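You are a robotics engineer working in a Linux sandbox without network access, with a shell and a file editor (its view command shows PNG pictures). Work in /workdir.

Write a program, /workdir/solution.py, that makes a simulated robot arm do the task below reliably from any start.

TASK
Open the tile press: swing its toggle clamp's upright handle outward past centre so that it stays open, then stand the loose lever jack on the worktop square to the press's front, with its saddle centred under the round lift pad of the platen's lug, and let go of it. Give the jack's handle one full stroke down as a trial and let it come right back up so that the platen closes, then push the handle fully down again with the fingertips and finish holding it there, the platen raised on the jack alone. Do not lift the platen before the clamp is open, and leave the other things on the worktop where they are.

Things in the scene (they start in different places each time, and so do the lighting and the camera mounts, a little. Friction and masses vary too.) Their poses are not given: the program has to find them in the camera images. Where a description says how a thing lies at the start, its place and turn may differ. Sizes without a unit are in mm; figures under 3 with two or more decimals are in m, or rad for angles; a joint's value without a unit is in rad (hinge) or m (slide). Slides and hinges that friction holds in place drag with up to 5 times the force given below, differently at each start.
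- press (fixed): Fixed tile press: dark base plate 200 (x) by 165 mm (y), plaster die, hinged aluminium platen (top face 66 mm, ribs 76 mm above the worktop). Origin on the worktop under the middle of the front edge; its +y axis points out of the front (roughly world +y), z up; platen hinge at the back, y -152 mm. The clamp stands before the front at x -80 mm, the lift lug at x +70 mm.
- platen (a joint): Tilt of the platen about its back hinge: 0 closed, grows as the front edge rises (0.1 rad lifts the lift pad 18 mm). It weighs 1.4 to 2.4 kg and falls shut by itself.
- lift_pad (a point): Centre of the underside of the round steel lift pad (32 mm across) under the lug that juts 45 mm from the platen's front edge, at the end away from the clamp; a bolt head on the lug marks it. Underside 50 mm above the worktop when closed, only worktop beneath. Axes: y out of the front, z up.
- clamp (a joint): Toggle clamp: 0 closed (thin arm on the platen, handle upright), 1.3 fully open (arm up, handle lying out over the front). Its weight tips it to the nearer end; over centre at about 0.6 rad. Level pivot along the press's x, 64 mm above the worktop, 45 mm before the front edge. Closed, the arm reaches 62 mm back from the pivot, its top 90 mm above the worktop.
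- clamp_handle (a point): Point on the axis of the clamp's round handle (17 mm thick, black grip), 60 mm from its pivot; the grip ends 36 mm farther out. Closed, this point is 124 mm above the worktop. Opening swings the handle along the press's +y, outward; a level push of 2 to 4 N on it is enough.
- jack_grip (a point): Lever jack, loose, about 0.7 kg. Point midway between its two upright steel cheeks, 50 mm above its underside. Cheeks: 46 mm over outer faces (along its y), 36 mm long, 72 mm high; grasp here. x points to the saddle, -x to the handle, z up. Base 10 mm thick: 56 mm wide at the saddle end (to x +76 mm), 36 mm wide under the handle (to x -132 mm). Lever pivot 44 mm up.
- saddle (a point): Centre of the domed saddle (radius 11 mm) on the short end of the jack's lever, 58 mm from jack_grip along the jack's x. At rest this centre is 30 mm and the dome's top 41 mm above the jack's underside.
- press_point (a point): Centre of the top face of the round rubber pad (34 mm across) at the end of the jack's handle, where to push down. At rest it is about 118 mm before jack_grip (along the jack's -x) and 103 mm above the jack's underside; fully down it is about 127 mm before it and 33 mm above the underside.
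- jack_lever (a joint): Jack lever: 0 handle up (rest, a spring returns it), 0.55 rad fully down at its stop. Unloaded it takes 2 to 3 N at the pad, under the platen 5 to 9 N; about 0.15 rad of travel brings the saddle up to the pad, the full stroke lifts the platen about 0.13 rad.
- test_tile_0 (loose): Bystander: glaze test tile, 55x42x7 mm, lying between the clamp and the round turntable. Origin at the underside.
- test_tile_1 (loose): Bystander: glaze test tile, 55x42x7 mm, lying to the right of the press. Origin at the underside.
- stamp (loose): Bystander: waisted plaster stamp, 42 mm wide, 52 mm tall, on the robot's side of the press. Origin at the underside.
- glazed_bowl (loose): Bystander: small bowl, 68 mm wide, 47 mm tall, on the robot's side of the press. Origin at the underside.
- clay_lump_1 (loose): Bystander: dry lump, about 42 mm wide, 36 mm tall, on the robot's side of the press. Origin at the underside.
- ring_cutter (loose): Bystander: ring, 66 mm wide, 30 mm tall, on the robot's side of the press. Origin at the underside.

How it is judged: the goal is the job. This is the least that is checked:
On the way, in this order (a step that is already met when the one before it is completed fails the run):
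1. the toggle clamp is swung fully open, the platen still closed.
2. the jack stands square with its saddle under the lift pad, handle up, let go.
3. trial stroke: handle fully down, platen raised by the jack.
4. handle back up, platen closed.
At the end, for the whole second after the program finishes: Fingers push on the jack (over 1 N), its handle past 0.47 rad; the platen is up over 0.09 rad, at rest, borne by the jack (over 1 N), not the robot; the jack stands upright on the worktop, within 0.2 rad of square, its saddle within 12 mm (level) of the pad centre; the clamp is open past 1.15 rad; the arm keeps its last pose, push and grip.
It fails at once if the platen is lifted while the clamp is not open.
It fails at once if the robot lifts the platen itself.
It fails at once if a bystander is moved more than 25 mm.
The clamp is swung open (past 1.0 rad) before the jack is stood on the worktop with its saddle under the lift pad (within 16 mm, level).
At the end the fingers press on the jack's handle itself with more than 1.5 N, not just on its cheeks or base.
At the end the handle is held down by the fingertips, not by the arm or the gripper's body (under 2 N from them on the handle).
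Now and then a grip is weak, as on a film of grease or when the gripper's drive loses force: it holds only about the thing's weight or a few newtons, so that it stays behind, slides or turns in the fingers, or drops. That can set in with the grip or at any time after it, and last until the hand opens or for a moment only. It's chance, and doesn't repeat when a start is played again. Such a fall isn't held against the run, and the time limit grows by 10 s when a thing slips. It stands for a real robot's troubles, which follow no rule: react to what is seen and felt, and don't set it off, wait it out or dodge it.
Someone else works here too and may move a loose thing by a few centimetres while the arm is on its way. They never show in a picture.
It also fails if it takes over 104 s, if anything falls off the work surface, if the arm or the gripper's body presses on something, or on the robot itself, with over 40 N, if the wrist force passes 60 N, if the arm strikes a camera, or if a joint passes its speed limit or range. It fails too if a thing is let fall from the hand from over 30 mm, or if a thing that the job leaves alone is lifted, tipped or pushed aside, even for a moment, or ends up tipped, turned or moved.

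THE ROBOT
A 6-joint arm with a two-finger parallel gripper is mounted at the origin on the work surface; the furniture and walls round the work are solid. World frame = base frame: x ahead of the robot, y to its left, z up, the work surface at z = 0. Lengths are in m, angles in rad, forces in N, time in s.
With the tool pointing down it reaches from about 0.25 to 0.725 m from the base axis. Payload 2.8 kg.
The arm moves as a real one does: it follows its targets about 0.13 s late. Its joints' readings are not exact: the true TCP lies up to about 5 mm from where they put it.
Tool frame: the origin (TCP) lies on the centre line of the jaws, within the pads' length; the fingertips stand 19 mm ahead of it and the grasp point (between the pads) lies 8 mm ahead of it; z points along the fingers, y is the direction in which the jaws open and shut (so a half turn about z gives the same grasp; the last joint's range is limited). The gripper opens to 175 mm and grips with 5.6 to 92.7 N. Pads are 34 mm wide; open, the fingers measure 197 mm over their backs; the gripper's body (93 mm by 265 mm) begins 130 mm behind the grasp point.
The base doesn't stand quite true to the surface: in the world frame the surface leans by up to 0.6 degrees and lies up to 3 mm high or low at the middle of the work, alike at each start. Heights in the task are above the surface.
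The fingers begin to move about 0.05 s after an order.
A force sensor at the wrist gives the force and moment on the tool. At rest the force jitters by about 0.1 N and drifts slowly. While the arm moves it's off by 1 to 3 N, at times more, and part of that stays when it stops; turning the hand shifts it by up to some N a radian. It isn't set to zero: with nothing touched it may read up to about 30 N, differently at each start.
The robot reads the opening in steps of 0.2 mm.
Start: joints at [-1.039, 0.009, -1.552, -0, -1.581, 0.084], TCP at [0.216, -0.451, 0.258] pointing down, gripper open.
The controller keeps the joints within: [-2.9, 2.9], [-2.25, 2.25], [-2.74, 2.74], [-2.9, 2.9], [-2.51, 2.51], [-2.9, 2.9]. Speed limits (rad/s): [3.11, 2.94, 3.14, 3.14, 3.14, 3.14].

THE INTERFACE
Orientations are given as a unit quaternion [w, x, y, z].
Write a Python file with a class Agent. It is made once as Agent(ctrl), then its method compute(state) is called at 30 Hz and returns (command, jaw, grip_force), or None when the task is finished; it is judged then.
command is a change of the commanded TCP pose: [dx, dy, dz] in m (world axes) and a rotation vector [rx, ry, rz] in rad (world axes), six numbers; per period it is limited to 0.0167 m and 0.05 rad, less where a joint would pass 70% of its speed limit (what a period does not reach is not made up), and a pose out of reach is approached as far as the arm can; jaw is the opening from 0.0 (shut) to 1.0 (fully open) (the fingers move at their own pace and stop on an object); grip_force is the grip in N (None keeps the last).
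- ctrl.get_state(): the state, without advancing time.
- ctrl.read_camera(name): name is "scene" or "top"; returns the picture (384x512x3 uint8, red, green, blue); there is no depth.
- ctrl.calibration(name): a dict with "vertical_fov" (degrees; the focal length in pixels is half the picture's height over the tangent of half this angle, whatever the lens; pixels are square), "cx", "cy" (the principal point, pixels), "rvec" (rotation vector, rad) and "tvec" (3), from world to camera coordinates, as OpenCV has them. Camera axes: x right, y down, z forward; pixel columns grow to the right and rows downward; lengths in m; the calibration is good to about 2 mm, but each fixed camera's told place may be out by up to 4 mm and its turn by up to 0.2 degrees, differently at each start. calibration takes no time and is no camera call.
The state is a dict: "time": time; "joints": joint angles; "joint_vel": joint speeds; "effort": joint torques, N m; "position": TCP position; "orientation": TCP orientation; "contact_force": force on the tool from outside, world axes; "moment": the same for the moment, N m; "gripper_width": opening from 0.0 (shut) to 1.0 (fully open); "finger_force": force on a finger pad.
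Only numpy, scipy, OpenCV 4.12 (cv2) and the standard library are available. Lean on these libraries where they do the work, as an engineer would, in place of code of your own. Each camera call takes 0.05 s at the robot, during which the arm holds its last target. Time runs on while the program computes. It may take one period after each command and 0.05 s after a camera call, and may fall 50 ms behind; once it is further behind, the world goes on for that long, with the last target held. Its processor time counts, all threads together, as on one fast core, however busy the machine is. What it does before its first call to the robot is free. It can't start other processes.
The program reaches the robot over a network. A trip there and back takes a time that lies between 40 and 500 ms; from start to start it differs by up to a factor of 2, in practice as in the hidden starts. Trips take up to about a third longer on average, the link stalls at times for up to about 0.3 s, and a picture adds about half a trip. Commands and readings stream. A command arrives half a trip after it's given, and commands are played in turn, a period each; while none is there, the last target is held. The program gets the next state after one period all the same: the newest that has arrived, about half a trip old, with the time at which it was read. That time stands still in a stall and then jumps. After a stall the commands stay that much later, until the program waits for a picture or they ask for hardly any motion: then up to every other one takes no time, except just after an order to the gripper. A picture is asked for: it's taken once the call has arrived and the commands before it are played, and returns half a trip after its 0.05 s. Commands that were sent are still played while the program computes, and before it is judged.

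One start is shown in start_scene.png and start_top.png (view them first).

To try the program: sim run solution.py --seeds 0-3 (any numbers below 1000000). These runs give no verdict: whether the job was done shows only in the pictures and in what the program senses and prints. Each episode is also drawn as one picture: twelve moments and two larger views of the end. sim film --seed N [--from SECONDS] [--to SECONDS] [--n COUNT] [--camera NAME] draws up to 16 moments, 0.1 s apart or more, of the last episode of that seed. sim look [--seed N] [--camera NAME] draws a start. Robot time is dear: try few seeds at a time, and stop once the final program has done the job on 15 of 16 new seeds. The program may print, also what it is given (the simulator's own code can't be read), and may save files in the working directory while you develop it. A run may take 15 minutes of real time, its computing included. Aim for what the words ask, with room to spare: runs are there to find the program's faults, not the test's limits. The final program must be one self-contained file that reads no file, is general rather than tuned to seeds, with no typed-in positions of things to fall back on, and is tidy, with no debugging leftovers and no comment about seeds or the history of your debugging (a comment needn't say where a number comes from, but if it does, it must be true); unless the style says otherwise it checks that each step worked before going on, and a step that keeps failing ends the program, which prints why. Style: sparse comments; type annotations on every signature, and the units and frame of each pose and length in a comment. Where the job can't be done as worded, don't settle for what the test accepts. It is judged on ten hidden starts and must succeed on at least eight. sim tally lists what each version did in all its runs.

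View /workdir/start_scene.png

View /workdir/start_top.png

```bash
cd /workdir; ls -la; sim --help; sim run --help; sim look --help; sim film --help; nproc; python3 -V
```

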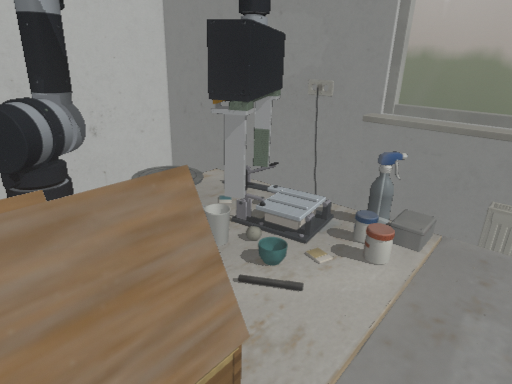

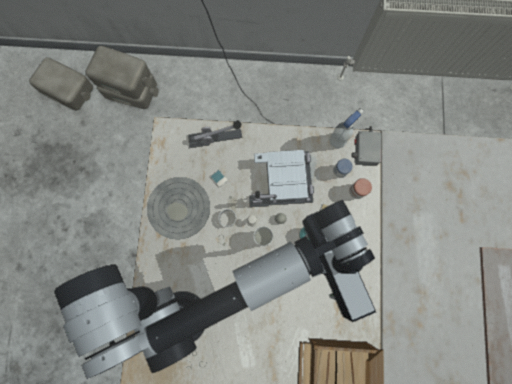

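```text
total 520
drwxr-xr-x  3 agent agent   4096 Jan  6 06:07 .
drwxr-xr-x 23 root  root    4096 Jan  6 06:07 ..
drwxr-xr-x  2 agent agent   4096 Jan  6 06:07 pics
-rw-r--r--  1 agent agent 223554 Jan  1  1970 start_scene.png
-rw-r--r--  1 agent agent 293356 Jan  1  1970 start_top.png
usage: sim [-h] {run,look,film,tally} ...

positional arguments:
  {run,look,film,tally}

options:
  -h, --help            show this help message and exit
usage: sim run [-h] [--seeds SEEDS] [--film] program

positional arguments:
  program

options:
  -h, --help     show this help message and exit
  --seeds SEEDS
  --film
usage: sim look [-h] [--seed SEED] [--camera CAMERA]

options:
  -h, --help       show this help message and exit
  --seed SEED
  --camera CAMERA
usage: sim film [-h] [--seed SEED] [--from START] [--to STOP] [--n N]
                [--camera CAMERA]

options:
  -h, --help       show this help message and exit
  --seed SEED
  --from START
  --to STOP
  --n N
  --camera CAMERA
4
Python 3.13.15
```

```bash
cd /workdir; for s in 0 1 2 3; do sim look --seed $s; done; ls pics; python3 -c "
import cv2
for n in ['top','scene']:
    a=cv2.imread(f'start_{n}.png')
    c=a[100:280,140:400] if n=='top' else a[140:290,160:380]
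    cv2.imwrite(f'/tmp/z_{n}.png',cv2.resize(c,None,fx=5,fy=5,interpolation=cv2.INTER_CUBIC))
"; sim tally
```

View /tmp/z_top.png

View /tmp/z_scene.png

```text
picture: /workdir/pics/look_1.png
picture: /workdir/pics/look_2.png
picture: /workdir/pics/look_3.png
picture: /workdir/pics/look_4.png
look_1.png
look_2.png
look_3.png
look_4.png
no runs yet
```

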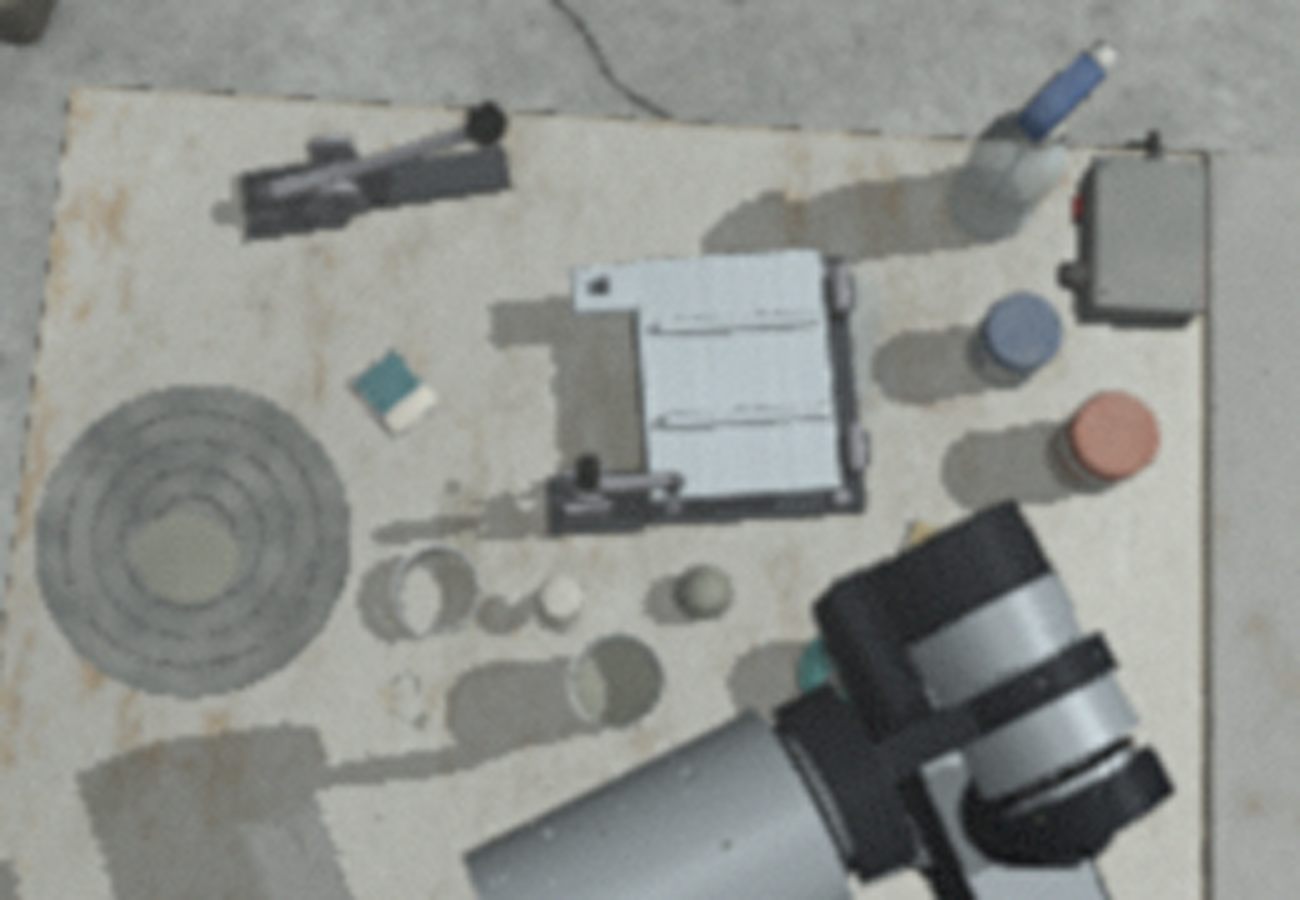

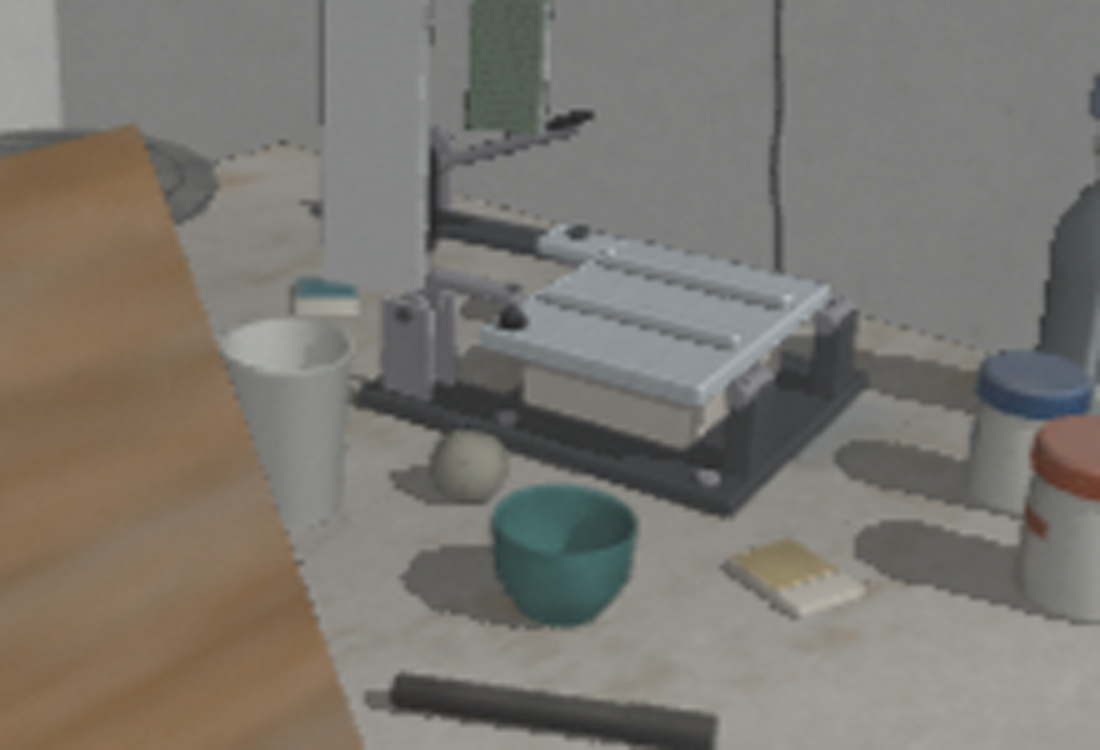

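View /workdir/pics/look_1.png

View /workdir/pics/look_2.png

View /workdir/pics/look_3.png

View /workdir/pics/look_4.png

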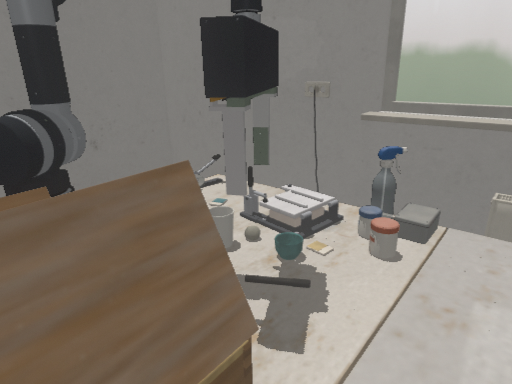

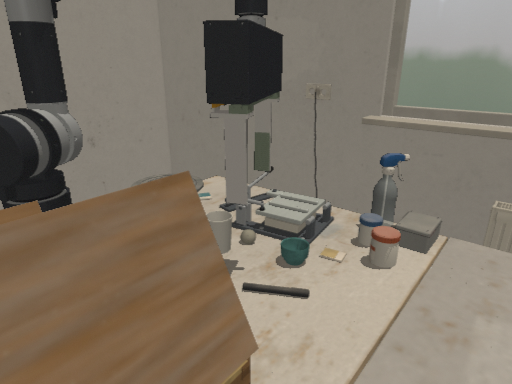

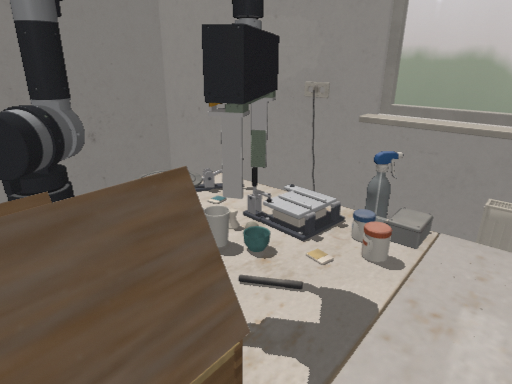

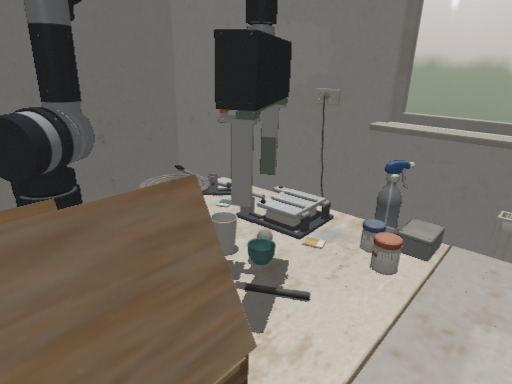

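```bash
cd /workdir; for s in $(seq 0 15); do sim look --seed $s --camera top; done >/dev/null; ls pics; python3 -c "
import cv2,numpy as np
ims=[cv2.resize(cv2.imread(f'pics/look_{i+5}.png')[90:270,130:390],None,fx=2,fy=2,interpolation=cv2.INTER_CUBIC) for i in range(16)]
cv2.imwrite('/tmp/m.png',np.vstack([np.hstack(ims[i*4:i*4+4]) for i in range(4)]))
"
```

View /tmp/m.png

```text
look_1.png
look_10.png
look_11.png
look_12.png
look_13.png
look_14.png
look_15.png
look_16.png
look_17.png
look_18.png
look_19.png
look_2.png
look_20.png
look_3.png
look_4.png
look_5.png
look_6.png
look_7.png
look_8.png
look_9.png
```

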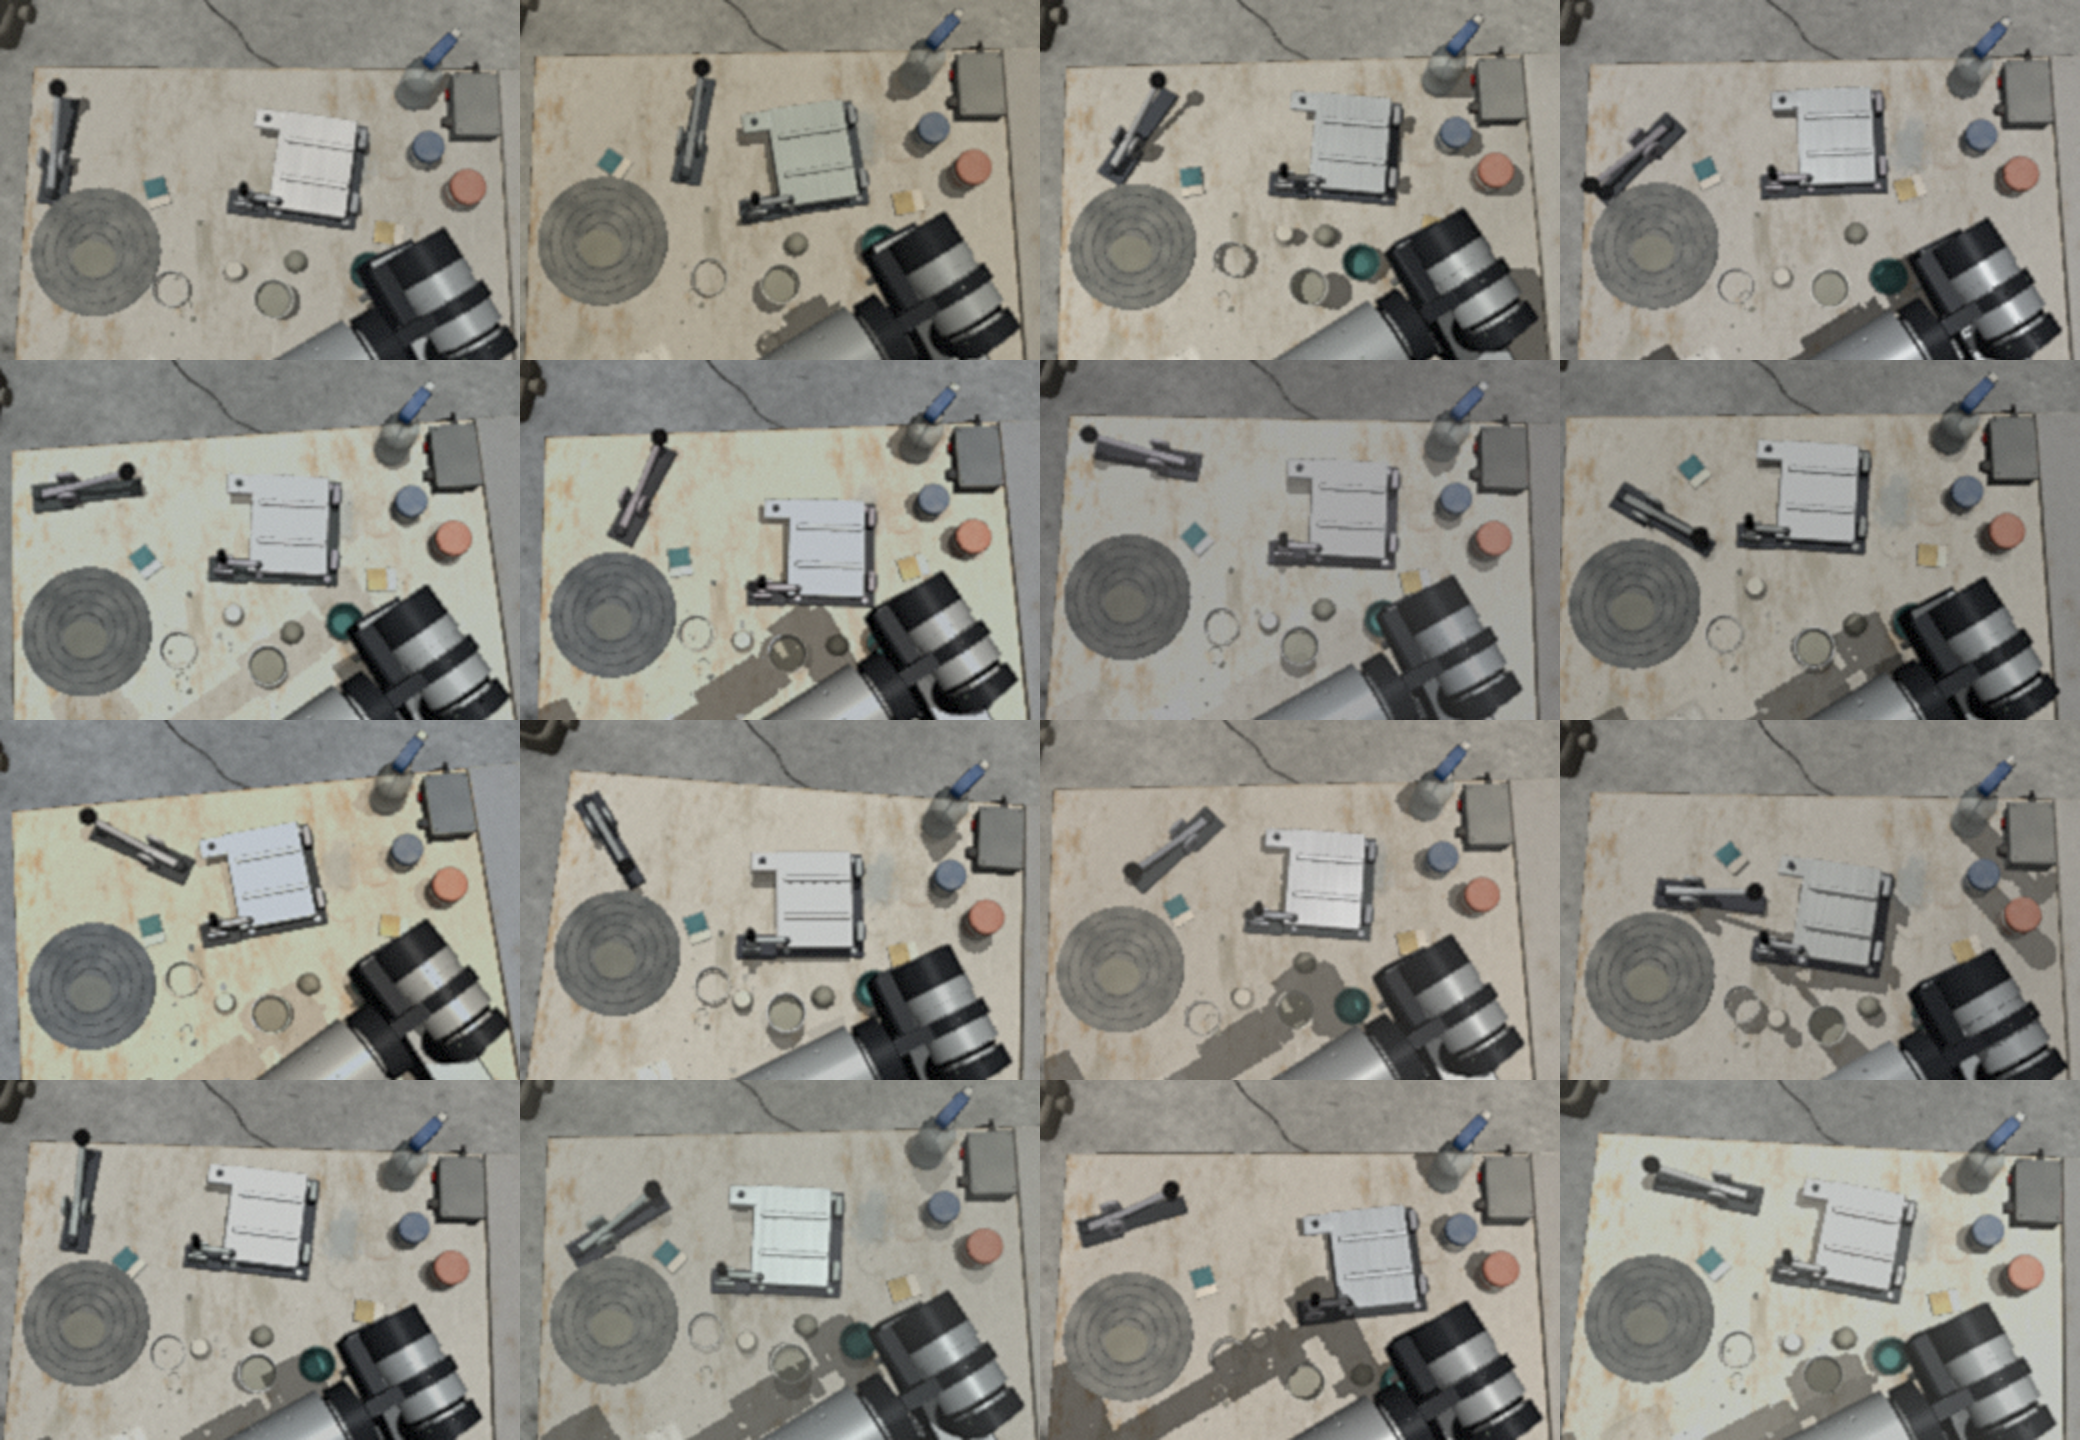

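```bash
mkdir -p /workdir/dev/data; cd /workdir; cat > dev/probe.py <<'E'
import numpy as np, pickle, glob, time
from scipy.spatial.transform import Rotation as R
class Agent:
    def __init__(s, ctrl):
        s.c=ctrl; s.g=s.run(); s.log=[]; s.shots=[]
    def snap(s):
        for n in ('top','scene'):
            im=s.c.read_camera(n); st=s.c.get_state()
            s.shots.append((n,im,s.c.calibration(n),st))
    def go(s,p,n):
        d=(np.array(p)-s.p)/n
        w=np.sin(np.pi*(np.arange(n)+.5)/n)**2; w/=w.mean()
        for k in w: yield (np.r_[d*k,0,0,0],1.0,None)
        s.p=np.array(p)
        for i in range(15): yield (np.zeros(6),1.0,None)
    def run(s):
        s.p=np.array(s.st['position']); print(s.st, s.c.calibration('top'), s.c.calibration('scene'))
        s.snap()
        yield from s.go([0.30,-0.35,0.42],35)
        s.snap()
        pickle.dump((s.shots,s.log),open('/workdir/dev/data/p%02d.pkl'%len(glob.glob('/workdir/dev/data/p*.pkl')),'wb'))
    def compute(s,st):
        s.st=st; s.log.append(st)
        return next(s.g,None)
E
sim run dev/probe.py --seeds 11
```

```text
seed 11: ran (4.13 s)
  peaks (forces smoothed over 0.04 s; joint_speed as a share of its limit): {'wrist_N': 1.95, 'joint_speed': 0.18}
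  printed:
    {'time': 0.0, 'joints': array([-1.03939420e+00,  8.92419147e-03, -1.55234916e+00,  1.00629760e-04,
           -1.58089516e+00,  8.36058595e-02]), 'joint_vel': array([ 0.00087406, -0.00048149, -0.00103424, -0.00144517, -0.00033866,
           -0.00049333]), 'effort': array([ 3.19648968e-02, -2.57959240e+01,  3.14031595e+01, -1.19447351e+00,
           -1.09799687e-02, -1.19993819e-02]), 'position': array([ 0.21648152, -0.45062152,  0.25722756]), 'orientation': array([-1.77098575e-04,  8.46457589e-01, -5.32456068e-01, -2.32534358e-04]), 'contact_force': array([-13.87177981,   8.78898056, -10.50824323]), 'moment': array([ 0.05574468,  0.01715177, -0.05383205]), 'finger_force': 0.0, 'gripper_width': 1.0001943523493768} {'vertical_fov': 53.68886937914549, 'cx': 253.6890002930183, 'cy': 189.65880830138357, 'rvec': array([ 2.12643575, -2.09264244,  0.22145855]), 'tvec': array([-0.24443811,  0.48001715,  1.31066968])} {'vertical_fov': 56.84655763959339, 'cx': 252.21414762507806, 'cy': 192.66260665204516, 'rvec': array([ 1.79987614, -0.82470844,  0.58887596]), 'tvec': array([-0.46587599,  0.15665882,  0.88081116])}
seed 11 drawn, picture: /workdir/pics/film_1_11.png
1 run
```

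View /workdir/pics/film_1_11.png

```bash
cd /workdir; cat > /tmp/a.py <<'E'
import pickle,cv2,numpy as np
sh,log=pickle.load(open('dev/data/p00.pkl','rb'))
for n,im,c,st in sh:
    Rm=cv2.Rodrigues(c['rvec'])[0]; print(n,-Rm.T@c['tvec'],Rm[2],st['time'],st['position'])
for s in log[::3]: print(round(s['time'],3),s['position'].round(4),s['joints'].round(3),s['contact_force'].round(1))
t=cv2.resize(sh[2][1][100:240,150:340,::-1],None,fx=7,fy=7,interpolation=cv2.INTER_CUBIC)
s=cv2.resize(sh[3][1][140:250,160:350,::-1],None,fx=7,fy=7,interpolation=cv2.INTER_CUBIC)
cv2.imwrite('/tmp/m.png',np.vstack([t,s]))
E
python3 /tmp/a.py
```

View /tmp/m.png

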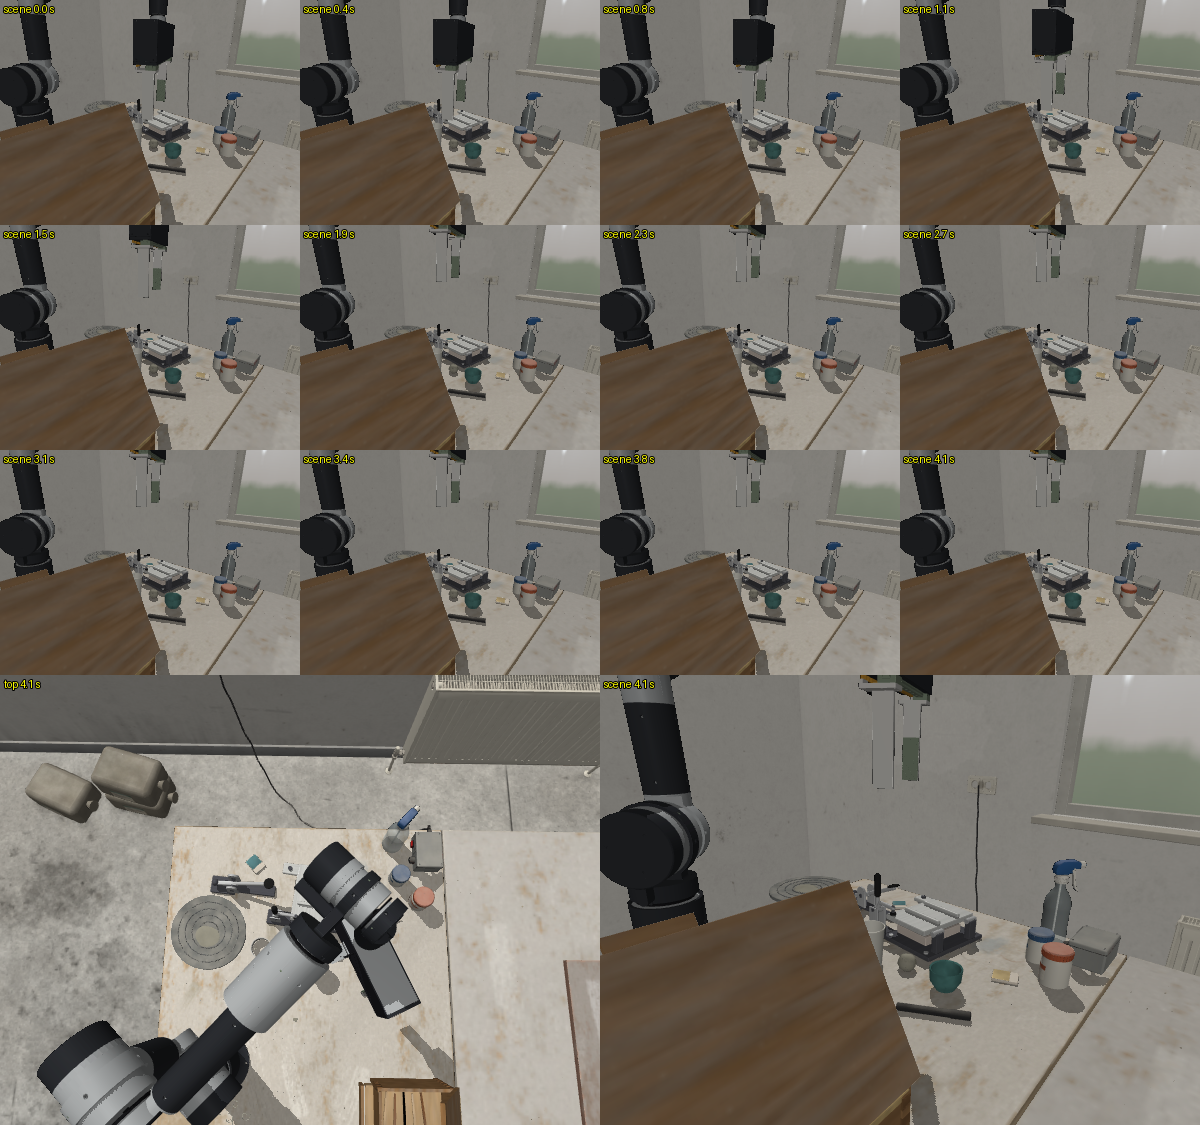

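```text
top [ 0.19913695 -0.24107975  1.38211667] [ 0.20914024  0.00320397 -0.97788041] 0.2167 [ 0.21649591 -0.45065334  0.25727419]
scene [-0.29064744 -0.84600577  0.46605689] [ 0.71777374  0.59901536 -0.35493867] 0.4917 [ 0.21650598 -0.45066856  0.25729691]
top [ 0.19913695 -0.24107975  1.38211667] [ 0.20914024  0.00320397 -0.97788041] 2.475 [ 0.2997966  -0.35021256  0.42025745]
scene [-0.29064744 -0.84600577  0.46605689] [ 0.71777374  0.59901536 -0.35493867] 2.7583 [ 0.2999908  -0.35008158  0.42027476]
0.0 [ 0.2165 -0.4506  0.2572] [-1.039  0.009 -1.552  0.    -1.581  0.084] [-13.9   8.8 -10.5]
0.583 [ 0.2165 -0.4507  0.2573] [-1.039  0.009 -1.552  0.    -1.581  0.084] [-13.9   8.8 -10.5]
0.692 [ 0.2165 -0.4507  0.2573] [-1.039  0.009 -1.552  0.    -1.581  0.084] [-13.9   8.8 -10.5]
0.783 [ 0.2165 -0.4507  0.2573] [-1.039  0.009 -1.552  0.    -1.581  0.084] [-13.7   8.7 -10.8]
0.883 [ 0.217  -0.4506  0.2582] [-1.039  0.009 -1.551  0.    -1.582  0.086] [-13.8   7.2 -11.1]
0.967 [ 0.2187 -0.4475  0.2621] [-1.032  0.006 -1.546  0.    -1.592  0.094] [-14.1   7.6 -12. ]
1.092 [ 0.2261 -0.4386  0.2767] [-1.01  -0.006 -1.528  0.    -1.622  0.116] [-17.1   8.1 -12.1]
1.192 [ 0.236  -0.4272  0.2959] [-0.981 -0.019 -1.502  0.    -1.659  0.144] [-14.2   8.3 -11. ]
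1.292 [ 0.2481 -0.413   0.3193] [-0.943 -0.031 -1.466  0.    -1.706  0.182] [-16.1   9.4  -9.9]
1.383 [ 0.2608 -0.3981  0.344 ] [-0.903 -0.037 -1.422  0.    -1.756  0.221] [-13.8   7.2 -11.8]
1.483 [ 0.2746 -0.382   0.3707] [-0.859 -0.039 -1.368  0.    -1.809  0.264] [-12.9   6.4 -11.1]
1.592 [ 0.2869 -0.3669  0.3962] [-0.818 -0.037 -1.313  0.    -1.858  0.303] [-14.6  10.   -9. ]
1.692 [ 0.2947 -0.3573  0.4118] [-0.791 -0.032 -1.275  0.    -1.89   0.329] [-13.8  10.4  -9. ]
1.767 [ 0.2981 -0.353   0.4181] [-0.779 -0.028 -1.257  0.    -1.904  0.341] [-12.9  10.   -7.7]
1.892 [ 0.2998 -0.3504  0.4206] [-0.772 -0.022 -1.247  0.    -1.914  0.349] [-13.8   9.  -10.2]
1.992 [ 0.2997 -0.3501  0.4202] [-0.772 -0.021 -1.246  0.    -1.916  0.351] [-13.8   8.6 -10.8]
2.092 [ 0.2997 -0.3501  0.4201] [-0.772 -0.02  -1.246  0.    -1.916  0.351] [-13.9   8.6 -10.4]
```

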